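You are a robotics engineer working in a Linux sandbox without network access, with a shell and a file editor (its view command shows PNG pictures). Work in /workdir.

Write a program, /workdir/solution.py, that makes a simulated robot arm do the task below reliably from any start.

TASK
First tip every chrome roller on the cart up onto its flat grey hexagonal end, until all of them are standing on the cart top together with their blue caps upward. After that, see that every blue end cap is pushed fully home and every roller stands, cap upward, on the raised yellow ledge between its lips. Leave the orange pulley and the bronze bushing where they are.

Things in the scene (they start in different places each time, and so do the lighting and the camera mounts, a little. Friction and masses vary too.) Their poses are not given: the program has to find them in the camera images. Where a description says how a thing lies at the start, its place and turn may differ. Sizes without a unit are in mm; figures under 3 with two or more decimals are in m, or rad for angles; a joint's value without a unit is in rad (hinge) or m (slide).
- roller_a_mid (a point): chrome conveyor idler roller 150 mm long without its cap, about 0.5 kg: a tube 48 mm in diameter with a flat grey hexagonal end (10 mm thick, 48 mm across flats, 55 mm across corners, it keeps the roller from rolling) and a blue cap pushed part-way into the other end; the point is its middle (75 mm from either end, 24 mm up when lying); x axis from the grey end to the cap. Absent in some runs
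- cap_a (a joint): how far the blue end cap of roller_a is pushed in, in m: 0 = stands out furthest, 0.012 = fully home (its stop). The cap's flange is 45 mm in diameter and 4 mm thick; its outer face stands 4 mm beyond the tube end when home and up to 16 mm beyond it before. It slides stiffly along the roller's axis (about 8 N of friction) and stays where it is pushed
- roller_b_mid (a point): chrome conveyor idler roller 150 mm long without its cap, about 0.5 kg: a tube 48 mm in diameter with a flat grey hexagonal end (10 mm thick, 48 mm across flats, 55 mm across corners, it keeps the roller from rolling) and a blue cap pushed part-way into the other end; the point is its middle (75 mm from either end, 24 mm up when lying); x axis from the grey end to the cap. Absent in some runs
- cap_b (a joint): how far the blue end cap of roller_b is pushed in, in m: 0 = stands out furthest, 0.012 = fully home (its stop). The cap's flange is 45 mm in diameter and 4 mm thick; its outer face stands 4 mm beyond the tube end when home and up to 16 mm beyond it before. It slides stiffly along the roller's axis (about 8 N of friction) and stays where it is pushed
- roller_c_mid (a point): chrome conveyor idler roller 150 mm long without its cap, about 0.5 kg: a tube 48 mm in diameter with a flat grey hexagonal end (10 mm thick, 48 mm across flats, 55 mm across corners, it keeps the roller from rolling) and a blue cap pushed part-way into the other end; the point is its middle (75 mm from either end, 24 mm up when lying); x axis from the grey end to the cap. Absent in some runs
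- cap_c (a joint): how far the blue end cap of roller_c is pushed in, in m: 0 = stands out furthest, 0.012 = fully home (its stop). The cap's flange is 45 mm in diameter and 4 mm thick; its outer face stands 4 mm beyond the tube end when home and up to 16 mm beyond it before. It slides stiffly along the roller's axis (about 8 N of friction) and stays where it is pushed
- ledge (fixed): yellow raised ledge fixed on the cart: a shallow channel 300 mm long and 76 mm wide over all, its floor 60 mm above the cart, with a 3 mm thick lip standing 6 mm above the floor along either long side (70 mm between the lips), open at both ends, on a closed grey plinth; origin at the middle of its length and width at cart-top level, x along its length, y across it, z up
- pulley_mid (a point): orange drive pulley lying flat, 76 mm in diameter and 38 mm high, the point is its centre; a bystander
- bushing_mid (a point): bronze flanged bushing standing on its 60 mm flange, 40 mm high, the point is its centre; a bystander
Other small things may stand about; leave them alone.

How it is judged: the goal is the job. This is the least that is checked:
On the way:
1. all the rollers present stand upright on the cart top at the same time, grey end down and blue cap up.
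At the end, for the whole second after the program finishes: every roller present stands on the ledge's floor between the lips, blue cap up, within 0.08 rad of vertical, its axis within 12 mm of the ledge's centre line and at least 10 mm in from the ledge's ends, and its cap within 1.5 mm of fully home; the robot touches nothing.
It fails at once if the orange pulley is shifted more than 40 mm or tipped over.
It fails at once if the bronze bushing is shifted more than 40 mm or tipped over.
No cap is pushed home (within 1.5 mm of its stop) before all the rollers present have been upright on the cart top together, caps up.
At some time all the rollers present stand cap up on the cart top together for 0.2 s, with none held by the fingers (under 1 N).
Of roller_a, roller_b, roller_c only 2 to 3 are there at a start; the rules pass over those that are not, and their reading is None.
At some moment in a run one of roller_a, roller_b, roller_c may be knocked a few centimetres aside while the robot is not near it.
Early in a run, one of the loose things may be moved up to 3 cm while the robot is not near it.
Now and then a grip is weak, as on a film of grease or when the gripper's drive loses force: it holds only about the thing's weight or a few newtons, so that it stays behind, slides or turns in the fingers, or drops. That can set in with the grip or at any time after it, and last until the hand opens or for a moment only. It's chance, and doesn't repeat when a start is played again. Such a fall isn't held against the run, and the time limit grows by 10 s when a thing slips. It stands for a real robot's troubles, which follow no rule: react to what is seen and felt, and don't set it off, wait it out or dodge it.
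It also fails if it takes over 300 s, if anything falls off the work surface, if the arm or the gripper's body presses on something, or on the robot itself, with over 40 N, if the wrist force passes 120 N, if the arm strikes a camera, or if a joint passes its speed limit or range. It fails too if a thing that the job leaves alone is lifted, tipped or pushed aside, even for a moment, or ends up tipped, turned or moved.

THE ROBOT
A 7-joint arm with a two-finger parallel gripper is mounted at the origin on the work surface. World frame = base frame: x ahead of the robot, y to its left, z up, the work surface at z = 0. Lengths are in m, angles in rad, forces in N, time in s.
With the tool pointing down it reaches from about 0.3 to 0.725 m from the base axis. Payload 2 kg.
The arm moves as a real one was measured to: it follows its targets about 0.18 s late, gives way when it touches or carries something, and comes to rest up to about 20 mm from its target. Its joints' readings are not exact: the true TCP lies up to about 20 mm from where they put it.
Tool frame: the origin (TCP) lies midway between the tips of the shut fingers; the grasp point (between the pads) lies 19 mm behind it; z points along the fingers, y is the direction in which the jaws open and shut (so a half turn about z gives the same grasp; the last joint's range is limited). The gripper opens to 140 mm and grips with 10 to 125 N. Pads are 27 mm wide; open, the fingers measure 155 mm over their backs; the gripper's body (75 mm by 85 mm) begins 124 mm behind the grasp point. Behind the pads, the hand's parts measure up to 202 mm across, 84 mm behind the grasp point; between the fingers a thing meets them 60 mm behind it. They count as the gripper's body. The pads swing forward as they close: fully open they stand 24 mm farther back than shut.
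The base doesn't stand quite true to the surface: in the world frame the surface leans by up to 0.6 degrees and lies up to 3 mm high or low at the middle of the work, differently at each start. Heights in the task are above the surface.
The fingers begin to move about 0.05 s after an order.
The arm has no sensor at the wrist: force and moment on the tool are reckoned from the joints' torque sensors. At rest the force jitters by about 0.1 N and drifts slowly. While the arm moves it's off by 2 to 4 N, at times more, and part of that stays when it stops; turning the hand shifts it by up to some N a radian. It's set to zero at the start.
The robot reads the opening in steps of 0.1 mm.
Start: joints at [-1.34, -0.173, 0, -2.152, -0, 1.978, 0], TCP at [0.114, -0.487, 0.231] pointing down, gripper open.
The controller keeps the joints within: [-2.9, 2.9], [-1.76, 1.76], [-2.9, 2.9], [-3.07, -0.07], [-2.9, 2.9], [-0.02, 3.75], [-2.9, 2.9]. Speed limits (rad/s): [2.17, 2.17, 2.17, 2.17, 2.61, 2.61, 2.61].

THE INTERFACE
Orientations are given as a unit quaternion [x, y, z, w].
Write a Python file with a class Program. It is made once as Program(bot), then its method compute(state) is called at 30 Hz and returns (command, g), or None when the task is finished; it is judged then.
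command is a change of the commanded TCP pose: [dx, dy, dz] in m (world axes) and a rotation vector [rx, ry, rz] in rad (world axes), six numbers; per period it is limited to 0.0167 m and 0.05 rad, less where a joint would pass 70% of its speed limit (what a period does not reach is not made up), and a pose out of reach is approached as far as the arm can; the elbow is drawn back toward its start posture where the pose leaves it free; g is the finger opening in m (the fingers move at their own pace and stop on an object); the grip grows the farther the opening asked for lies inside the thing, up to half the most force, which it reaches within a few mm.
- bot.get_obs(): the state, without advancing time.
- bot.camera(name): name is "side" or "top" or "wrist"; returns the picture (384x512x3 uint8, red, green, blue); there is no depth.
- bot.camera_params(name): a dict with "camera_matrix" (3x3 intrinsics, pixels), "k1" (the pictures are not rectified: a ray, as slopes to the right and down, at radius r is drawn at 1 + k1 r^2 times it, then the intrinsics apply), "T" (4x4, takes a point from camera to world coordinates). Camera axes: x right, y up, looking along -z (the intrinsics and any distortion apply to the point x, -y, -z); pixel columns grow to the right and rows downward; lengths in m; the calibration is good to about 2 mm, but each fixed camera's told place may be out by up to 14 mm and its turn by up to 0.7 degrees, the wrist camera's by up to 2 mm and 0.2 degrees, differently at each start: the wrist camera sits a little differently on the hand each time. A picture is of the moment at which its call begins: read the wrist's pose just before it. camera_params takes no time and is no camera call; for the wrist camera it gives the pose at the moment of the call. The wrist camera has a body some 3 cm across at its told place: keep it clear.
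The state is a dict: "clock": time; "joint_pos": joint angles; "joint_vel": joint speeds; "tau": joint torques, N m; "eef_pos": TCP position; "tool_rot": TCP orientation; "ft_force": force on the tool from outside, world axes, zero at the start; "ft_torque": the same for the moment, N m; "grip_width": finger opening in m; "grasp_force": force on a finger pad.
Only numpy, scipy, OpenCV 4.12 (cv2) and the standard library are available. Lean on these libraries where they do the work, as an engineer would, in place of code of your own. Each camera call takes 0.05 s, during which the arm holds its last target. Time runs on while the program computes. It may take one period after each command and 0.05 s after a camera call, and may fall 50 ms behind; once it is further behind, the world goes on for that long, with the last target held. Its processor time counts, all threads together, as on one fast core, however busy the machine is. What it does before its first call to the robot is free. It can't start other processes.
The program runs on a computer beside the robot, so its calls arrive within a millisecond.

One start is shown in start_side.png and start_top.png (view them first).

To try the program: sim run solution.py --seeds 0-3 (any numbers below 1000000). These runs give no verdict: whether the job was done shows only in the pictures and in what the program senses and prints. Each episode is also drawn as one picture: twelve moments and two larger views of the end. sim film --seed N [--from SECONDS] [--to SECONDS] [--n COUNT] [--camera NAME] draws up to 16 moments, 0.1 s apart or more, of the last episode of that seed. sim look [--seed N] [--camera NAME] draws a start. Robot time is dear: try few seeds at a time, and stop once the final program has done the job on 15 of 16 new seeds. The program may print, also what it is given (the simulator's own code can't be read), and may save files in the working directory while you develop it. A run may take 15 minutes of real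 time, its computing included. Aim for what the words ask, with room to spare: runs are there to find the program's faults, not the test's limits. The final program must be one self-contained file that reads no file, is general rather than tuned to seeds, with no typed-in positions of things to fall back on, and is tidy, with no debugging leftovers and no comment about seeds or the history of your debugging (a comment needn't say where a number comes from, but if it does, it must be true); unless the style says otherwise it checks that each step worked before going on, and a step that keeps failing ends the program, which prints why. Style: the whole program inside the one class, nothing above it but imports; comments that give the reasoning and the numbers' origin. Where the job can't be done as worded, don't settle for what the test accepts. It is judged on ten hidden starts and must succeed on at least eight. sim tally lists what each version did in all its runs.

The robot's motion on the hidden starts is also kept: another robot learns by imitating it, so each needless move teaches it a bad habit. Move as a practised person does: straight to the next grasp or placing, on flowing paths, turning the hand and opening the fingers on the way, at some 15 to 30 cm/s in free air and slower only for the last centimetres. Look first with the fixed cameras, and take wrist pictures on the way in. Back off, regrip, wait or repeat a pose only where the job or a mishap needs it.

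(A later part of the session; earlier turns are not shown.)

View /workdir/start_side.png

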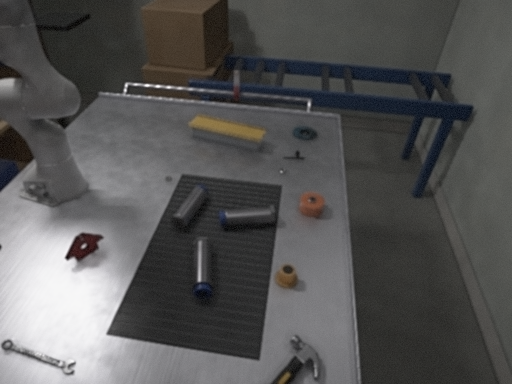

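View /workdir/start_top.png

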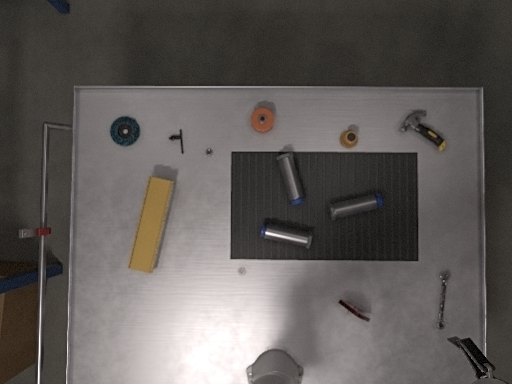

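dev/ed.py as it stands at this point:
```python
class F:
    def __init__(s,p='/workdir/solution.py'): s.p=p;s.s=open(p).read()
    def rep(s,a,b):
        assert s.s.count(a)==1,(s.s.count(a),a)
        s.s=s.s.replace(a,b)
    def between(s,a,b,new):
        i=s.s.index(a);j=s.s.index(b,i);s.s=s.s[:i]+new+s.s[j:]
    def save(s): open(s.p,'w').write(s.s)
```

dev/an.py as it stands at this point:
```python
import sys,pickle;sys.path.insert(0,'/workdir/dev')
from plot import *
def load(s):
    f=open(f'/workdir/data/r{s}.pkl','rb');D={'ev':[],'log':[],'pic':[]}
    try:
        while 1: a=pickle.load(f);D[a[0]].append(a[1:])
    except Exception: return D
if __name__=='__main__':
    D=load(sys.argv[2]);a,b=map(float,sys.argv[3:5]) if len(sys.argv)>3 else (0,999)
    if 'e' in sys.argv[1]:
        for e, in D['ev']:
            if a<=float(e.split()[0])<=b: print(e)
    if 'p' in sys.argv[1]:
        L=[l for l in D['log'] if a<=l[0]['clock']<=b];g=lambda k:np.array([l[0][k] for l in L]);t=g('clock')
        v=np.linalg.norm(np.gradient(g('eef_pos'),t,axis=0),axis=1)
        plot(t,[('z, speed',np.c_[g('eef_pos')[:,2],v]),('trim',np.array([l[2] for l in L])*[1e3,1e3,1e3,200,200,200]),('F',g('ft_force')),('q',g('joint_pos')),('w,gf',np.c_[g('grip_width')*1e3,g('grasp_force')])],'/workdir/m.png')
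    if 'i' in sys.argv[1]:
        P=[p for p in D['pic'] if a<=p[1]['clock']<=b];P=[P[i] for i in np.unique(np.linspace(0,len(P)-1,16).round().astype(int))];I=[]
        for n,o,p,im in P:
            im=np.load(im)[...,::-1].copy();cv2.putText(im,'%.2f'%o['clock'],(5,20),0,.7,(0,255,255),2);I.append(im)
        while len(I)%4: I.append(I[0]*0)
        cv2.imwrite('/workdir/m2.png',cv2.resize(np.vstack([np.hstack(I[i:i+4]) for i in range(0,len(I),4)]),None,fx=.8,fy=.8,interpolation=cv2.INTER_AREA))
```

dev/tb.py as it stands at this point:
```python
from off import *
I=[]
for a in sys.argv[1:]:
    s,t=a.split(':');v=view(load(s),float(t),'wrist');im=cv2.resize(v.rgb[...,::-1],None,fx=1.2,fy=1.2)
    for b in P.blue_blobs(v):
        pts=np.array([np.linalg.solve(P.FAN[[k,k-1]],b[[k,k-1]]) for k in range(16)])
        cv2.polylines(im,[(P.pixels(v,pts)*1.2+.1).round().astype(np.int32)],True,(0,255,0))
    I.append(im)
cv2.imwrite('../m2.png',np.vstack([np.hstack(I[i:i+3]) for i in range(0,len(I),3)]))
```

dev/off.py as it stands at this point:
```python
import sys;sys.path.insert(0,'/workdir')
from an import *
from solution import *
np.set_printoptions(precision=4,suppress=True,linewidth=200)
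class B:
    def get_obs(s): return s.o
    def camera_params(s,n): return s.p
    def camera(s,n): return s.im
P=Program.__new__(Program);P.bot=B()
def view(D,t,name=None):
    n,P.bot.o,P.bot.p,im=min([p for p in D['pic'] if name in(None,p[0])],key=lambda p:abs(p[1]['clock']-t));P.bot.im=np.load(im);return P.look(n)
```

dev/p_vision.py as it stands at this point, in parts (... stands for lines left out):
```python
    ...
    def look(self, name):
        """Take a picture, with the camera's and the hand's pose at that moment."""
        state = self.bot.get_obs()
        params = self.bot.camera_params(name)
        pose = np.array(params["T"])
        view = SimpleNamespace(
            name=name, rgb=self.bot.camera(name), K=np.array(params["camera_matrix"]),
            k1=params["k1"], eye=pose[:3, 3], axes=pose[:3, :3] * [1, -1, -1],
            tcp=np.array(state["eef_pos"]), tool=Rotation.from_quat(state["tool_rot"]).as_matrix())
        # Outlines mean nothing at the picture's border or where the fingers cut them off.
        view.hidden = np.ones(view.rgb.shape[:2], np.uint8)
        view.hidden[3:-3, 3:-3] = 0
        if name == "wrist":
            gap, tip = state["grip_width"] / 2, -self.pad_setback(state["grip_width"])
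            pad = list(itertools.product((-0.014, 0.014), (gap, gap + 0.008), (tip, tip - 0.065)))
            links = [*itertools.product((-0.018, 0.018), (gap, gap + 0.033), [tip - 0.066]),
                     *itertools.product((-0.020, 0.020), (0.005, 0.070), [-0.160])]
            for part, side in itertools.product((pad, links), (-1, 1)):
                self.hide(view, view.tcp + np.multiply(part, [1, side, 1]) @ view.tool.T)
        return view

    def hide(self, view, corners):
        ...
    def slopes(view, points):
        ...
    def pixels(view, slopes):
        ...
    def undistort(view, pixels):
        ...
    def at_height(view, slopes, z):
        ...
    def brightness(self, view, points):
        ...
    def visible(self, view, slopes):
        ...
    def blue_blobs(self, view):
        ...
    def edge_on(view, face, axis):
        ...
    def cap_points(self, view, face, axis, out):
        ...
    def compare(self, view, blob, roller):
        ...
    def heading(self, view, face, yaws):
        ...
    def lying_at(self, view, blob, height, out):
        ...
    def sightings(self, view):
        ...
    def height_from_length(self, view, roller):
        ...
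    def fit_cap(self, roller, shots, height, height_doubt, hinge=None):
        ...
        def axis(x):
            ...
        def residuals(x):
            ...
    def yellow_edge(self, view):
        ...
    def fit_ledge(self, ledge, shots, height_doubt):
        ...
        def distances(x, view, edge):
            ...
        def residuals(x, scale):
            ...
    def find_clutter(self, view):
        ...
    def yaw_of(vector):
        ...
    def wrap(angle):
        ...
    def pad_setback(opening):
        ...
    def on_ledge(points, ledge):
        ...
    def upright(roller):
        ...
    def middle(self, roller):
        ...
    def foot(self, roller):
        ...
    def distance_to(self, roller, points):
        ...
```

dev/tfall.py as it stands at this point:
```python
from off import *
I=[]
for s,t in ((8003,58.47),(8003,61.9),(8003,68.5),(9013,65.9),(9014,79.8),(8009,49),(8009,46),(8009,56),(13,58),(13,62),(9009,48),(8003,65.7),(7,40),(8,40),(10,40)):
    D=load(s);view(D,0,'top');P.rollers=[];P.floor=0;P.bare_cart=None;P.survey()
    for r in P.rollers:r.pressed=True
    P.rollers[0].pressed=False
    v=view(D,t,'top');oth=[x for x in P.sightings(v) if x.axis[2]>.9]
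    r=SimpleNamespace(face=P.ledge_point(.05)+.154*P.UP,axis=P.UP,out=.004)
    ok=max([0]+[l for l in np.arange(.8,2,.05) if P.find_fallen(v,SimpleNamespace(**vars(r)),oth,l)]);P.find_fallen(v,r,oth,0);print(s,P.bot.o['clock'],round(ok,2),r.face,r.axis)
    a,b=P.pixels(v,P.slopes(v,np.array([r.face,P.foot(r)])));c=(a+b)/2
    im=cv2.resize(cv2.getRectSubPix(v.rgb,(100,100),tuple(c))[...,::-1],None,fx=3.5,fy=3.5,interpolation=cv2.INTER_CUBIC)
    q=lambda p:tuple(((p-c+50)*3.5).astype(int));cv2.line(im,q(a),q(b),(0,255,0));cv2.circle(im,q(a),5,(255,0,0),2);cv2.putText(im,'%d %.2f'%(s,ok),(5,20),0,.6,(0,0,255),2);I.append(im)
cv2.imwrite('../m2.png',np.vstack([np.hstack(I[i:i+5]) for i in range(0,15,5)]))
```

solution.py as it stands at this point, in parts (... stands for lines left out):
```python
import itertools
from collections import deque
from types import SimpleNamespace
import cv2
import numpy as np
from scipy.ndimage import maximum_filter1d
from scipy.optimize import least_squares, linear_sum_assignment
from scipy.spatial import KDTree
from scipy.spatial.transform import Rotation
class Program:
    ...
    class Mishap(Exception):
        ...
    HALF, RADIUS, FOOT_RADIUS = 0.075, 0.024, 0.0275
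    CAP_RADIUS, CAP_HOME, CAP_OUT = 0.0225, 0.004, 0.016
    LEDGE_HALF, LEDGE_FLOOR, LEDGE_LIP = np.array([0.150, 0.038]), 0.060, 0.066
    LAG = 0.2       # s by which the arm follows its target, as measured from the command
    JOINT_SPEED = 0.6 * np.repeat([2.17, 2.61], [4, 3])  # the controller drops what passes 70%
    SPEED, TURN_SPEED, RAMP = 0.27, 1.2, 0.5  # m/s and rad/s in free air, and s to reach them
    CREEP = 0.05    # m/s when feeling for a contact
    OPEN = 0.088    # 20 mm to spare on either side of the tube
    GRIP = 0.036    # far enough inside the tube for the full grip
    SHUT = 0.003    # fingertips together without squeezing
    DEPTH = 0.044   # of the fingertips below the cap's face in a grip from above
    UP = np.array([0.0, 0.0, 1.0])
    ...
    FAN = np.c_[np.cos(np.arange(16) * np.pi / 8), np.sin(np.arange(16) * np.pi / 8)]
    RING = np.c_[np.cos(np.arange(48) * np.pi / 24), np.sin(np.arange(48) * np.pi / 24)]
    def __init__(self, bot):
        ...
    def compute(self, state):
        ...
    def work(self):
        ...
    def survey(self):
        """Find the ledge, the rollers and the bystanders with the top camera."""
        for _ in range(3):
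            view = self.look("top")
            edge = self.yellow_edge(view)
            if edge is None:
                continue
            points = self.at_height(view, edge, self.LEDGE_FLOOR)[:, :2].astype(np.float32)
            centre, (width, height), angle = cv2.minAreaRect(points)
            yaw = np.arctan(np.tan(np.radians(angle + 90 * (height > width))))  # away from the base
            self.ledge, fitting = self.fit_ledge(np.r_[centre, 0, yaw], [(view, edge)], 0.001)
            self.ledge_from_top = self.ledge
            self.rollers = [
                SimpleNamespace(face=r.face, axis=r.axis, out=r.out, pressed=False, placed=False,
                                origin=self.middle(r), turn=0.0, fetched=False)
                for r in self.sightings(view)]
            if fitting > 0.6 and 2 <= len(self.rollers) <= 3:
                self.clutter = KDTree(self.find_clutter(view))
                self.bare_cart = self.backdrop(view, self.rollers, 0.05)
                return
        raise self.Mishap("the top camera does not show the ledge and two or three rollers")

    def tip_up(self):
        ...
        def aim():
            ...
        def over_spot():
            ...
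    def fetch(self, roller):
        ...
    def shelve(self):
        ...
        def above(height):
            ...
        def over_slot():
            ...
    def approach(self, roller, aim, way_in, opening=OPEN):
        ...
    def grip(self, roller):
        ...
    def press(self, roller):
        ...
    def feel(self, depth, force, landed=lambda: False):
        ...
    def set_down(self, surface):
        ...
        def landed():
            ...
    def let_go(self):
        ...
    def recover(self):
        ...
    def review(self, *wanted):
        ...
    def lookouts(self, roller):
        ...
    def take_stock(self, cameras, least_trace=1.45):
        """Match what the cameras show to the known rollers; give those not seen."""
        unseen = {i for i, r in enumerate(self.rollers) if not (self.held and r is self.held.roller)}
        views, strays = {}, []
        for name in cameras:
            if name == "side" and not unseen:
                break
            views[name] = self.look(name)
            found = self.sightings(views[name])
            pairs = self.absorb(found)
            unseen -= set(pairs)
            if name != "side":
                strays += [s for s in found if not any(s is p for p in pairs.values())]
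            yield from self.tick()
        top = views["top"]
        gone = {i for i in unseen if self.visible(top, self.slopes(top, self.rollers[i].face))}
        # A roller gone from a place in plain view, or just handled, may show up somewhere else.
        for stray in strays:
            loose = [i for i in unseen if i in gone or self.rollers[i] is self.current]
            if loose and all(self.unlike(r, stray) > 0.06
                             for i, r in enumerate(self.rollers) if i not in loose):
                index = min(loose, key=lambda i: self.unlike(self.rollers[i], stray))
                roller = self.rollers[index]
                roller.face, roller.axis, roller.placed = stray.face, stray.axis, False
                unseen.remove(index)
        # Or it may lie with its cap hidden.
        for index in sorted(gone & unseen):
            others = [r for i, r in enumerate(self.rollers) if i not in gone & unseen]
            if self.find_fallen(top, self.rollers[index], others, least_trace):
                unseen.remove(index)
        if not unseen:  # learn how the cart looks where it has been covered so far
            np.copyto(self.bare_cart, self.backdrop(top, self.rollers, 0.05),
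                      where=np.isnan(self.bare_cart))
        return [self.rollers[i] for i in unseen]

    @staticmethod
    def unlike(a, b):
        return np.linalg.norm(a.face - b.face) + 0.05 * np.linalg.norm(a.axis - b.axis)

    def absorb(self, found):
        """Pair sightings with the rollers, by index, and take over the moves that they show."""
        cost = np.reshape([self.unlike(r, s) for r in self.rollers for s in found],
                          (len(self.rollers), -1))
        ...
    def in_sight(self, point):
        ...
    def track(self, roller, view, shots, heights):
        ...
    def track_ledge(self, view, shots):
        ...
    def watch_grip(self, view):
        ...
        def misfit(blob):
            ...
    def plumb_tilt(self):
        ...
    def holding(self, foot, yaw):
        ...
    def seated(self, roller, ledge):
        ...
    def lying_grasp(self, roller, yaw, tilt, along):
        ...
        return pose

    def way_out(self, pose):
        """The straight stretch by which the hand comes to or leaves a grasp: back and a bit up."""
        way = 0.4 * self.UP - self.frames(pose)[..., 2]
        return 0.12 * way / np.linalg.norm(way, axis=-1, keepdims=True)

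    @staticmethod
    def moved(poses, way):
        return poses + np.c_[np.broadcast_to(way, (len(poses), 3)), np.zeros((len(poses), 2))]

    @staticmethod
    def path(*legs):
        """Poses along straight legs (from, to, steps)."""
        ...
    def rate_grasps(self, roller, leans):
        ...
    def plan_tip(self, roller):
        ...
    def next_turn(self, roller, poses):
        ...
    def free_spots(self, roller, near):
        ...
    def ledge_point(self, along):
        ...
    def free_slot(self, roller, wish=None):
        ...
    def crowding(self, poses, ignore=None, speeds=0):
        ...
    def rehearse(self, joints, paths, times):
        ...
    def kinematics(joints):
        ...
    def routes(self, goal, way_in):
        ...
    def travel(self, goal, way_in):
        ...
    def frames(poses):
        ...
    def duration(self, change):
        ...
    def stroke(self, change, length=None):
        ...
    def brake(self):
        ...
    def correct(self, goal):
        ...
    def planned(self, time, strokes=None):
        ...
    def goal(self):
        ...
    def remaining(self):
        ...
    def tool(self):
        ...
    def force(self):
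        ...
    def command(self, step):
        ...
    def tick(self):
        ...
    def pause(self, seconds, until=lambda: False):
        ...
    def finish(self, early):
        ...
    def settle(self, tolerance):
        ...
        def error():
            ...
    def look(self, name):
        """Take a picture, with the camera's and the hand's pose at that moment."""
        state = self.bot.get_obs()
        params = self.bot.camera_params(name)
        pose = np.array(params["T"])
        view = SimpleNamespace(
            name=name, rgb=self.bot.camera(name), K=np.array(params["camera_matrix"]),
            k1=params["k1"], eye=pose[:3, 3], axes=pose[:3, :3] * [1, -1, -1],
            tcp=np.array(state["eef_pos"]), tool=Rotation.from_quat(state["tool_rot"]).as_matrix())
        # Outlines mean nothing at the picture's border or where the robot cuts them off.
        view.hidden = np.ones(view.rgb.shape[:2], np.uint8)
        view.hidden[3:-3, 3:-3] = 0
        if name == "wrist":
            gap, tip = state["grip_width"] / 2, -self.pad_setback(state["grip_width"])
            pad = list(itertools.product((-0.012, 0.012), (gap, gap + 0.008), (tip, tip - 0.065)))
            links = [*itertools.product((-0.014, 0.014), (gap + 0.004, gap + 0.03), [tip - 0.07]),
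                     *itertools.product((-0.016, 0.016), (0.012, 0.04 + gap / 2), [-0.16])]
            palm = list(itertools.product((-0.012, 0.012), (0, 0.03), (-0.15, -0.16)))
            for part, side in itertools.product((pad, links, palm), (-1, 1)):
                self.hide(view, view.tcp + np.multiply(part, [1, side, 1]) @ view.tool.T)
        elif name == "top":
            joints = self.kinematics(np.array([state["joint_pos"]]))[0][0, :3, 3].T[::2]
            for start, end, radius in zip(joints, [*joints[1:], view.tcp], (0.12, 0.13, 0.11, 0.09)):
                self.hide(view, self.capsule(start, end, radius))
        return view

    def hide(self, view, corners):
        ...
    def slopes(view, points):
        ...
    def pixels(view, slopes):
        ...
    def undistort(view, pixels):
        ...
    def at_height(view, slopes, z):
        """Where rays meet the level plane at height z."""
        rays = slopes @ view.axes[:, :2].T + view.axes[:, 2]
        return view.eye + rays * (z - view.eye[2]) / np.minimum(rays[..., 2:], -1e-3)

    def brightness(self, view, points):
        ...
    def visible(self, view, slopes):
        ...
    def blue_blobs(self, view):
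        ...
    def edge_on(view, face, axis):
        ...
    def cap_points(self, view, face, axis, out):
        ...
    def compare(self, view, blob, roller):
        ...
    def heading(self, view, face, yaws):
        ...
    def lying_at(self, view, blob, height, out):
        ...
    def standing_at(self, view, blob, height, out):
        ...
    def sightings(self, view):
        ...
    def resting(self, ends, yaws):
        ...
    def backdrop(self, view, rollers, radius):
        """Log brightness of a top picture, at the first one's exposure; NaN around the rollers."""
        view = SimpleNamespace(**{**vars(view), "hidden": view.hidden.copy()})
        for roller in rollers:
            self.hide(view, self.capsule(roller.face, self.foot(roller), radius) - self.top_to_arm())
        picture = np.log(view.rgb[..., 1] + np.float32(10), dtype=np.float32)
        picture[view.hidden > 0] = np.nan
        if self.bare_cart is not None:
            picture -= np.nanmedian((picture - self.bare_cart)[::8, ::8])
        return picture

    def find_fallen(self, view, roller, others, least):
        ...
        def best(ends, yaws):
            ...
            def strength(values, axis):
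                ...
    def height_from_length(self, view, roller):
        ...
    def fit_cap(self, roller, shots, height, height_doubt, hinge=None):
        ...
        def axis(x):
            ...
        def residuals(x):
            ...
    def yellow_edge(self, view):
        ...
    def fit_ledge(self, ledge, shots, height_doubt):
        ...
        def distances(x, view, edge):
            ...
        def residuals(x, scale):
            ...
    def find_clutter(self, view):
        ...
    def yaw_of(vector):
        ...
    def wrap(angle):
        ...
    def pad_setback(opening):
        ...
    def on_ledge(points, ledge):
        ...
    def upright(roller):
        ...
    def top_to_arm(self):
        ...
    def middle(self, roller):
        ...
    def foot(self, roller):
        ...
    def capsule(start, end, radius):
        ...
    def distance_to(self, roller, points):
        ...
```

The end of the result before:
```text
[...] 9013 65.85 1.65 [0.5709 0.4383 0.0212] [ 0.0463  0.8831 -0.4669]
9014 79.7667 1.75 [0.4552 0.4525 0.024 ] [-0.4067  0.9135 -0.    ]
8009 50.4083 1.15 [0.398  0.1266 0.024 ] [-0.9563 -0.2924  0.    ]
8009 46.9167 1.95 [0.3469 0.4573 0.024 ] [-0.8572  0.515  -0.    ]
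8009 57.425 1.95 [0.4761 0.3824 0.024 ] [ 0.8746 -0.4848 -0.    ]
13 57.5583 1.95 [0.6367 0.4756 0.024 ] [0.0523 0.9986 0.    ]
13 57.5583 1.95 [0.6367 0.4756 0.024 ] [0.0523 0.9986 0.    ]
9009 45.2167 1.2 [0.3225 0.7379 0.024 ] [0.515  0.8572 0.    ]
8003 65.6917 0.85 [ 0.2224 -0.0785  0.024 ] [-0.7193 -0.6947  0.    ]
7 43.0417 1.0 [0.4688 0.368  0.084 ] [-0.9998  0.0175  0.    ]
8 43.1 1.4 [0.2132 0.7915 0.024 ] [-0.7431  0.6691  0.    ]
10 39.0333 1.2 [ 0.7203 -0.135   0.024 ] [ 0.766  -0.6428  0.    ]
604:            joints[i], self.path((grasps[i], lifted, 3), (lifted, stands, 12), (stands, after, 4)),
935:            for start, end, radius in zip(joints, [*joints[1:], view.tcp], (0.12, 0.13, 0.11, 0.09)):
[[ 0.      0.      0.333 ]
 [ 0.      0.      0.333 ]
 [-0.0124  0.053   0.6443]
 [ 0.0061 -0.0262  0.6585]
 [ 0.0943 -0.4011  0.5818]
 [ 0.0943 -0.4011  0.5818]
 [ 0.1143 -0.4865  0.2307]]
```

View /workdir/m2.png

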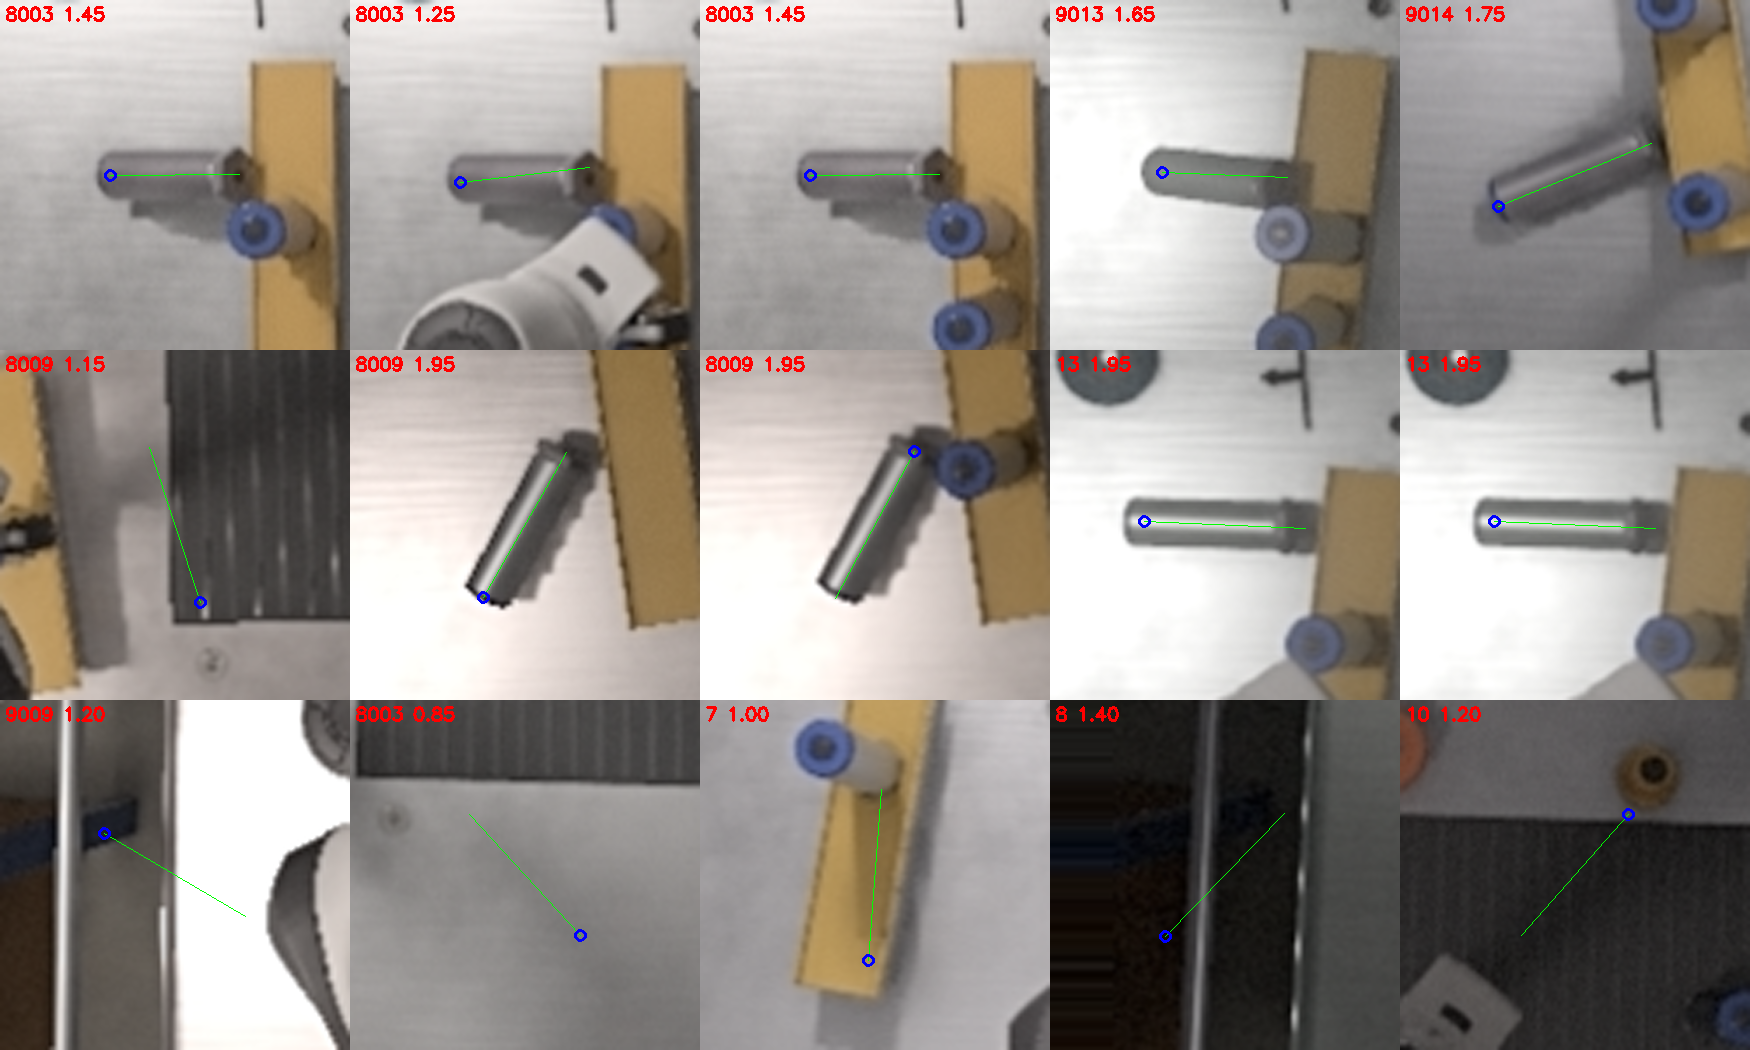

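```bash
cd /workdir/dev && python3 - <<'E'
from ed import F
f=F()
f.between("""        elif name == "top":
            joints = self.kin""","        return view\n","")
f.rep("""            tcp=np.array(state["eef_pos"]), tool=Rotation""","""            joints=np.array(state["joint_pos"]), tcp=np.array(state["eef_pos"]),
            tool=Rotation""")
f.rep("where the robot cuts them off","where the fingers cut them off")
f.rep("    @staticmethod\n    def slopes","""    def hide_arm(self, view):
        joints = self.kinematics(view.joints[None])[0][0, :3, 3].T[::2]  # shoulder to TCP
        for start, end in zip(joints, joints[1:]):
            self.hide(view, self.capsule(start, end, 0.12))

    @staticmethod
    def slopes""")
f.rep("                self.bare_cart = self.backdrop","                self.hide_arm(view)\n                self.bare_cart = self.backdrop")
f.rep("""        top = views["top"]
""","""        top = views["top"]
        self.hide_arm(top)
""")
f.rep("np.log(view.rgb[..., 1] + np.float32(10), dtype=np.float32)","np.log(view.rgb[..., 1].astype(np.float32) + 20)  # the offset tames dark noise")
f.save()
E
sed -i 's/if x.axis\[2\]>.9\]$/if x.axis[2]>.9];P.hide_arm(v)/' tfall.py; python3 tfall.py; python3 an.py e 8006 14 26 | cut -c1-200;  python3 an.py e 8005 16 26 | cut -c1-200
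```

```text
8003 58.4667 1.4 [0.5642 0.438  0.0216] [-0.0157  0.8982 -0.4392]
8003 61.9 1.05 [0.5611 0.4423 0.0217] [-0.0945  0.8996 -0.4264]
8003 68.5083 1.4 [0.5642 0.438  0.0216] [-0.0157  0.8982 -0.4392]
9013 65.85 1.65 [0.5569 0.3073 0.0892] [-0.0939 -0.8935  0.4392]
9014 79.7667 1.65 [0.4552 0.4525 0.024 ] [-0.4067  0.9135 -0.    ]
8009 50.4083 1.3 [0.3694 0.5936 0.024 ] [-0.766   0.6428 -0.    ]
8009 46.9167 1.95 [0.3469 0.4533 0.024 ] [-0.8746  0.4848 -0.    ]
8009 57.425 1.95 [0.477  0.3816 0.024 ] [ 0.8746 -0.4848 -0.    ]
13 57.5583 1.95 [0.6349 0.4959 0.024 ] [0.0175 0.9998 0.    ]
13 57.5583 1.95 [0.6349 0.4959 0.024 ] [0.0175 0.9998 0.    ]
9009 45.2167 1.2 [0.325  0.7405 0.024 ] [0.454 0.891 0.   ]
8003 65.6917 0.9 [0.3133 0.0525 0.024 ] [-0.7986 -0.6018  0.    ]
7 43.0417 0.95 [0.4688 0.368  0.084 ] [-0.9998  0.0175  0.    ]
8 43.1 1.15 [0.3632 0.7901 0.024 ] [0.766  0.6428 0.    ]
10 39.0333 1.05 [ 0.7231 -0.1928  0.024 ] [ 0.515  -0.8572  0.    ]
15.05   track False [ 0.5902 -0.2764  0.034 ] -0.56 0.0081 floor 0.0085 [] 
15.27   track True [ 0.587  -0.2735  0.0355] -0.58 0.0082 floor 0.0085 [0.0355] 16
15.48   track True [ 0.5874 -0.2727  0.0358] -0.56 0.0081 floor 0.0085 [0.0355] 16
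16.30 grip err [ 0.0034  0.0015 -0.0021] F [-2.5988 -0.5783  0.9399]
16.60 gripped 0.044022 64 F [-2.3965  0.7388 -2.65  ]
16.90 travel [ 0.5458 -0.2421  0.1059 -1.9548 -1.2228] T 2.5 zmax 0.138 crowd 0.0 strain 2.6 cpu 0.095
16.99   held [ 0.0773  0.     -0.0393] [ 0.94   0.    -0.341] 
17.57   held [ 0.0773  0.     -0.0393] [ 0.94   0.    -0.341] 
18.12   held [ 0.0773  0.     -0.0393] [ 0.94   0.    -0.341] 
18.91   held [ 0.0773  0.     -0.0393] [ 0.94   0.    -0.341] 
19.52   held [ 0.0773  0.     -0.0393] [ 0.94   0.    -0.341] 
19.71 feel err [-0.0143  0.0094  0.0157] q [ 0.1   0.6   0.   -1.75 -0.96  1.6   2.43]
20.34 felt [ 0.5456 -0.2442  0.0879] F [-2.2169 -2.2039 -2.1263] foot [ 0.5499 -0.2344  0.0158] [ 0.0176 -0.5349] [-0.0057 -0.0006  1.    ]
20.81   track False [ 0.5499 -0.2344  0.1739] 0.0 0.0081 floor 0.0118 [] 
21.11 stock unseen 1 [ 0.5499 -0.2344  0.1739  1.    ] [0.5267 0.096  0.1642 1.    ]
21.11 travel [ 0.376  -0.3296  0.3    -0.7197  0.    ] T 2.2 zmax 0.300 crowd 0.0 strain 2.1 cpu 0.075
23.81 stock unseen 0 [ 0.5489 -0.1988  0.1778  1.    ] [0.5267 0.096  0.1642 1.    ]
23.81 travel [0.5267 0.096  0.1792 0.2561 0.    ] T 2.4 zmax 0.300 crowd 0.0 strain 0.4 cpu 0.019
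25.31   track True [0.5397 0.0966 0.1684] 0.0 0.0158 floor 0.0118 [] 16
25.56   track True [0.5406 0.0989 0.1671] 0.0 0.0158 floor 0.0118 [] 14
25.81   track False [0.5406 0.0989 0.1671] 0.0 0.0158 floor 0.0118 [] 14
25.99   track False [0.5406 0.0989 0.1671] 0.0 0.0158 floor 0.0118 [] 14
16.21 stock unseen 0 [0.5581 0.0218 0.1603 1.    ] [ 0.528  -0.1884  0.154   1.    ]
16.21 travel [ 0.5581  0.0218  0.1753 -0.1142  0.    ] T 2.6 zmax 0.216 crowd 0.0 strain 2.5 cpu 0.108
17.48   track True [0.5593 0.0193 0.1572] 0.0 0.0115 floor 0.0075 [] 16
18.00   track False [0.5593 0.0193 0.1572] 0.0 0.0115 floor 0.0075 [] 16
18.35   track False [0.5593 0.0193 0.1572] 0.0 0.0115 floor 0.0075 [] 16
18.63   track False [0.5593 0.0193 0.1572] 0.0 0.0115 floor 0.0075 [] 16
18.85   track False [0.5593 0.0193 0.1572] 0.0 0.0115 floor 0.0075 [] 16
19.03   track False [0.5593 0.0193 0.1572] 0.0 0.0115 floor 0.0075 [] 16
19.58 feel err [-0.0001  0.0026  0.0037] q [-0.44  0.05  0.47 -2.04 -0.01  2.08  0.14]
20.58 felt [0.5611 0.0191 0.1593] F [-4.3066 -2.3944 20.4439]
22.18 grip err [-0.0032 -0.0006  0.004 ] F [-0.1981 -1.1841 -0.7271]
22.48 gripped 0.045815999999999996 62 F [ 0.3672 -1.6422  0.6048]
22.48   held [ 0.0055 -0.0008 -0.0449] [-0.0091  0.     -1.    ] 
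23.07   held [ 0.0055 -0.0008 -0.0449] [-0.0091  0.     -1.    ] 
23.07 travel [ 0.4372  0.3062  0.1873 -0.1142  0.0091] T 2.0 zmax 0.217 crowd 0.2 strain 0.6 cpu 0.016
23.60 stock unseen 0 [0.5632 0.0328 0.2568 0.9997] [ 0.5337 -0.1874  0.1735  1.    ]
23.90   held [ 0.0055 -0.0008 -0.0451] [-0.0091  0.     -1.    ] 
23.90   ledge 1 [ 0.4681  0.2907  0.0093 -0.1044]
24.28   held [ 0.0055 -0.0005 -0.0446] [-0.0091  0.     -1.    ] 
24.28   ledge 2 [ 0.4727  0.2984  0.0002 -0.115 ]
24.60   held [ 0.0055 -0.0003 -0.044 ] [-0.0091  0.     -1.    ] 
24.60   ledge 3 [ 0.4722  0.2997  0.002  -0.1151]
24.92   held [ 0.0055 -0.0006 -0.0436] [-0.0091  0.     -1.    ] 
24.92   ledge 4 [ 0.4718  0.2996  0.0058 -0.1199]
25.60 feel err [-0.0025 -0.0019 -0.0005] q [ 0.32 -0.01  0.26 -2.06  0.01  2.03  0.69]
```

```bash
cd /workdir/dev && python3 tb.py 8005:17.48 8005:18.0 8005:18.35 8005:18.63 8005:18.85 8005:19.03 8006:25.56 8006:25.81 8006:25.99; python3 -c "
from off import *
v=view(load(8005),19.03,'wrist');print((v.eye-v.tcp)@v.tool, v.tool.T@v.axes,v.K)"
```

View /workdir/m2.png

```text
[-0.0756  0.0161 -0.2232] [[ 0.0003  0.9731  0.2303]
 [-1.      0.0004 -0.0004]
 [-0.0005 -0.2303  0.9731]] [[321.7707   0.     255.4015]
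 [  0.     321.7707 189.029 ]
 [  0.       0.       1.    ]]
```

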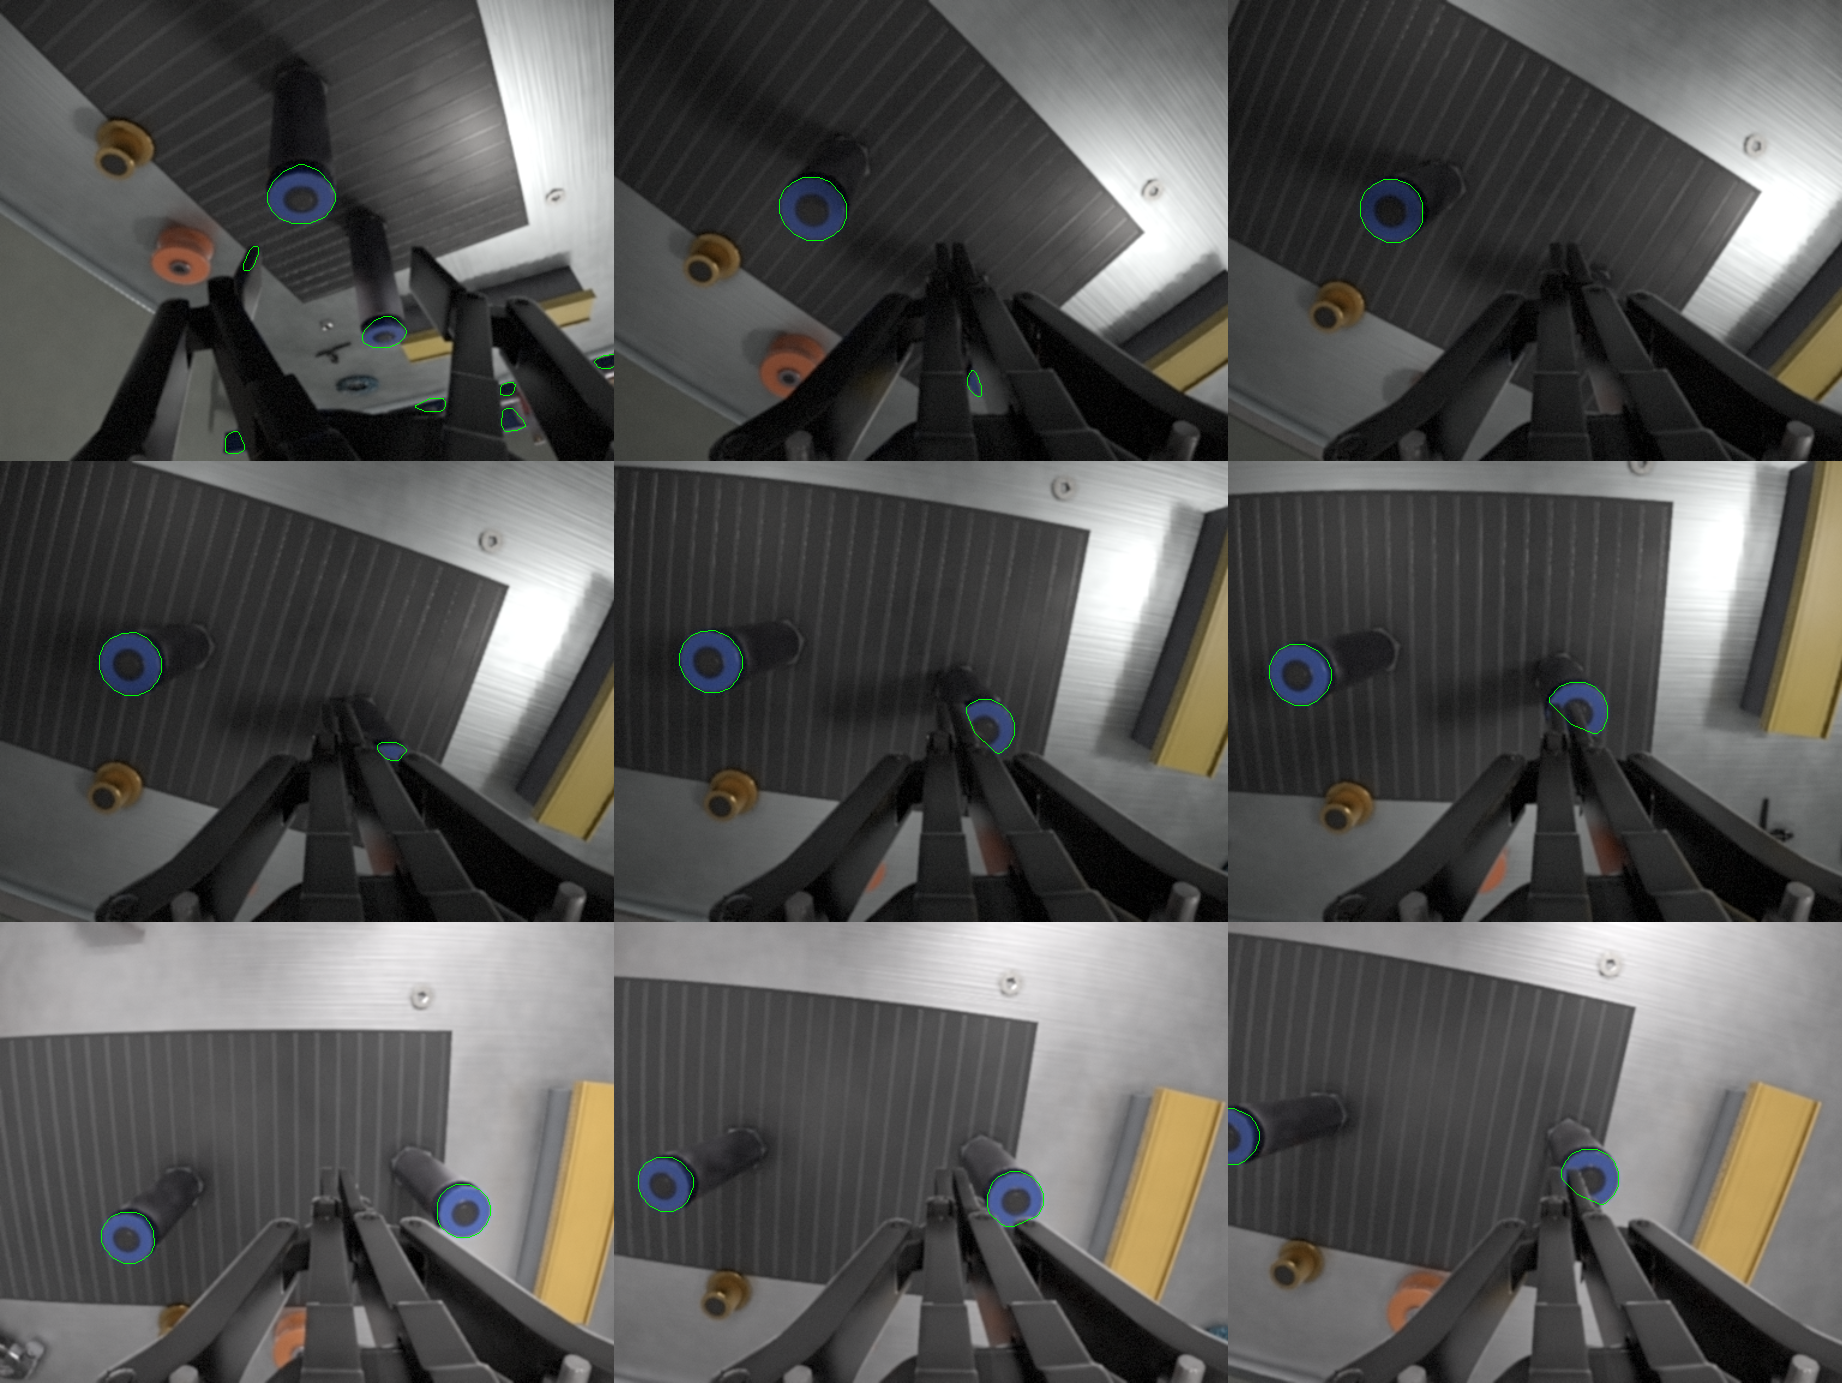

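```bash
cd /workdir/dev && cat > t3.py <<'E'
from off import *
for s,ts in ((8005,(18.85,19.03)),(8006,(25.56,25.81,25.99))):
    D=load(s);view(D,0,'top');P.rollers=[];P.floor=0;P.bare_cart=None;P.survey();P.floor=.0075
    for t in ts:
        v=view(D,t,'wrist');print(s,t,[(x.face,round(x.misfit*1e3,1),x.shot[2].sum()) for x in P.sightings(v)])
        for b in P.blue_blobs(v):
            r,m=P.compare(v,b,SimpleNamespace(face=.165*P.UP,axis=P.UP,out=.012));print('    ',r.face,m)
E
python3 t3.py; python3 an.py e 8003 | grep -n -B8 RECOVER | head -40 | cut -c1-170;  python3 an.py e 8004 | grep -n -B8 RECOVER | head -40 | cut -c1-170
```

```text
8005 18.85 [(array([ 0.5376, -0.1831,  0.1735]), np.float64(1.1), np.int64(16))]
     [ 0.5391 -0.1868  0.165 ] 0.00018051152145256207
     [0.    0.    0.165] inf
8005 19.03 [(array([ 0.5378, -0.1824,  0.1735]), np.float64(1.3), np.int64(16)), (array([0.5632, 0.0188, 0.1735]), np.float64(0.4), np.int64(10))]
     [ 0.5392 -0.1867  0.165 ] 0.00015252572766268885
     [0.565  0.0204 0.165 ] 8.468778852815085e-05
8006 25.56 [(array([ 0.5583, -0.1912,  0.1735]), np.float64(0.7), np.int64(16)), (array([0.5384, 0.0964, 0.1735]), np.float64(0.7), np.int64(14))]
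     [ 0.5614 -0.1949  0.165 ] 0.0008607707967019007
     [0.541  0.0995 0.165 ] 0.0006162662947280201
8006 25.81 [(array([ 0.5582, -0.1908,  0.1735]), np.float64(0.9), np.int64(16)), (array([0.5386, 0.098 , 0.1735]), np.float64(0.4), np.int64(10))]
     [ 0.5609 -0.1956  0.165 ] 0.0008251502459267323
     [0.5399 0.1    0.165 ] 0.00040466469330281745
8006 25.99 [(array([0.5381, 0.0984, 0.1735]), np.float64(0.2), np.int64(9))]
     [0.5397 0.1006 0.165 ] 0.0005090330225921235
     [0.    0.    0.165] inf
29-13.62   track True [ 0.5396 -0.2634  0.1632] 0.0 0.0146 floor -0.0033 [] 12
30-13.92 stock unseen 1 [ 0.504  -0.1496  0.1625  1.    ] [ 0.534  -0.2716  0.1627  1.    ] [0.5953 0.1504 0.024  0.    ]
31-13.92 plan 6.044354823357999 [1.5708 0.7679 0.    ] [0.5653 0.0594 0.8727]
32-13.95 travel [0.5953 0.052  0.0164 1.5708 0.7679] T 3.4 zmax 0.208 crowd 4.0 strain 0.6 cpu 0.129
33-16.43   track False [0.5953 0.1504 0.024 ] 1.57 0.016 floor -0.0033 [] 
34-16.68   track False [0.5953 0.1504 0.024 ] 1.57 0.016 floor -0.0033 [] 
35-16.90   track False [0.5953 0.1504 0.024 ] 1.57 0.016 floor -0.0033 [] 
36-17.08   track False [0.5953 0.1504 0.024 ] 1.57 0.016 floor -0.0033 [] 
37:17.08 RECOVER
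--
40-18.37 travel [0.6093 0.0529 0.0131 1.5708 0.7679] T 1.1 zmax 0.154 crowd 0.0 strain 0.1 cpu 0.017
41-18.57   track True [0.6097 0.1503 0.0278] 1.55 0.0108 floor -0.0033 [0.0277] 16
42-18.82   track True [0.6095 0.1503 0.028 ] 1.57 0.0107 floor -0.0033 [0.0277] 16
43-19.03   track True [0.6084 0.1508 0.029 ] 1.59 0.0106 floor -0.0033 [0.0277] 16
44-19.25   track True [0.607  0.1517 0.0305] 1.55 0.0106 floor -0.0033 [0.0287] 16
45-19.87 grip err [-0.0023 -0.0017  0.0037] F [-0.39   -0.8853 -0.3521]
46-20.17 gripped 0.044573999999999996 63 F [-1.6064 -0.6799 -0.4438]
47-20.47 travel [ 0.5526  0.0342  0.0948  0.8727 -0.7957] T 2.1 zmax 0.130 crowd 0.1 strain 1.3 cpu 0.019
48:20.73 RECOVER
--
152-62.07 stock unseen 0 [0.5328 0.2631 0.2169 1.    ] [0.4486 0.2574 0.2161 1.    ] [0.5879 0.2977 0.1584 0.9751]
153-62.07 travel [0.5879 0.2977 0.1144 0.1301 0.    ] T 2.6 zmax 0.304 crowd 0.2 strain 0.6 cpu 0.047
154-63.14   track False [0.5879 0.2977 0.1584] -1.73 0.004 floor 0.0029 [] 
155-63.52   track False [0.5879 0.2977 0.1584] -1.73 0.004 floor 0.0029 [] 
156-63.84   track False [0.5879 0.2977 0.1584] -1.73 0.004 floor 0.0029 [] 
157-64.09   track False [0.5879 0.2977 0.1584] -1.73 0.004 floor 0.0029 [] 
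158-64.31   track False [0.5879 0.2977 0.1584] -1.73 0.004 floor 0.0029 [] 
159-64.53   track False [0.5879 0.2977 0.1584] -1.73 0.004 floor 0.0029 [] 
160:64.53 RECOVER
--
167-68.67 FALLEN True [0.5808 0.2919 0.1572] [-0.1086 -0.2689  0.957 ]
168-68.67 stock unseen 0 [0.5322 0.2628 0.2169 1.    ] [0.4523 0.2552 0.2169 1.    ] [0.5808 0.2919 0.1572 0.957 ]
169-68.67 travel [0.5808 0.2919 0.1132 0.1301 0.    ] T 3.1 zmax 0.300 crowd 0.6 strain 0.4 cpu 0.036
170-70.55   track False [0.5808 0.2919 0.1572] -1.95 0.004 floor 0.0029 [] 
171-70.87   track False [0.5808 0.2919 0.1572] -1.95 0.004 floor 0.0029 [] 
172-71.12   track False [0.5808 0.2919 0.1572] -1.95 0.004 floor 0.0029 [] 
173-71.33   track False [0.5808 0.2919 0.1572] -1.95 0.004 floor 0.0029 [] 
174-71.55   track False [0.5808 0.2919 0.1572] -1.95 0.004 floor 0.0029 [] 
175:71.55 RECOVER
1-0.00 plan 7.036242028644216 [-1.1519  0.3491  0.    ] [ 0.4654 -0.4082 -2.1991]
2-0.08 plan 7.106967382937096 [-2.0595  0.7679  0.    ] [ 0.5809  0.1018 -1.7104]
3-0.12 plan 5.680872208297868 [0.9774 0.7679 0.    ] [ 0.5567 -0.2461  0.9774]
4-0.15 travel [ 0.5226 -0.1922  0.0164  0.9774  0.7679] T 3.2 zmax 0.229 crowd 0.0 strain 0.7 cpu 0.017
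5-2.65   track False [ 0.5776 -0.1107  0.024 ] 0.98 0.016 floor 0.0 [] 
6-2.87   track False [ 0.5776 -0.1107  0.024 ] 0.98 0.016 floor 0.0 [] 
7-3.05   track False [ 0.5776 -0.1107  0.024 ] 0.98 0.016 floor 0.0 [] 
8:3.05 RECOVER
```

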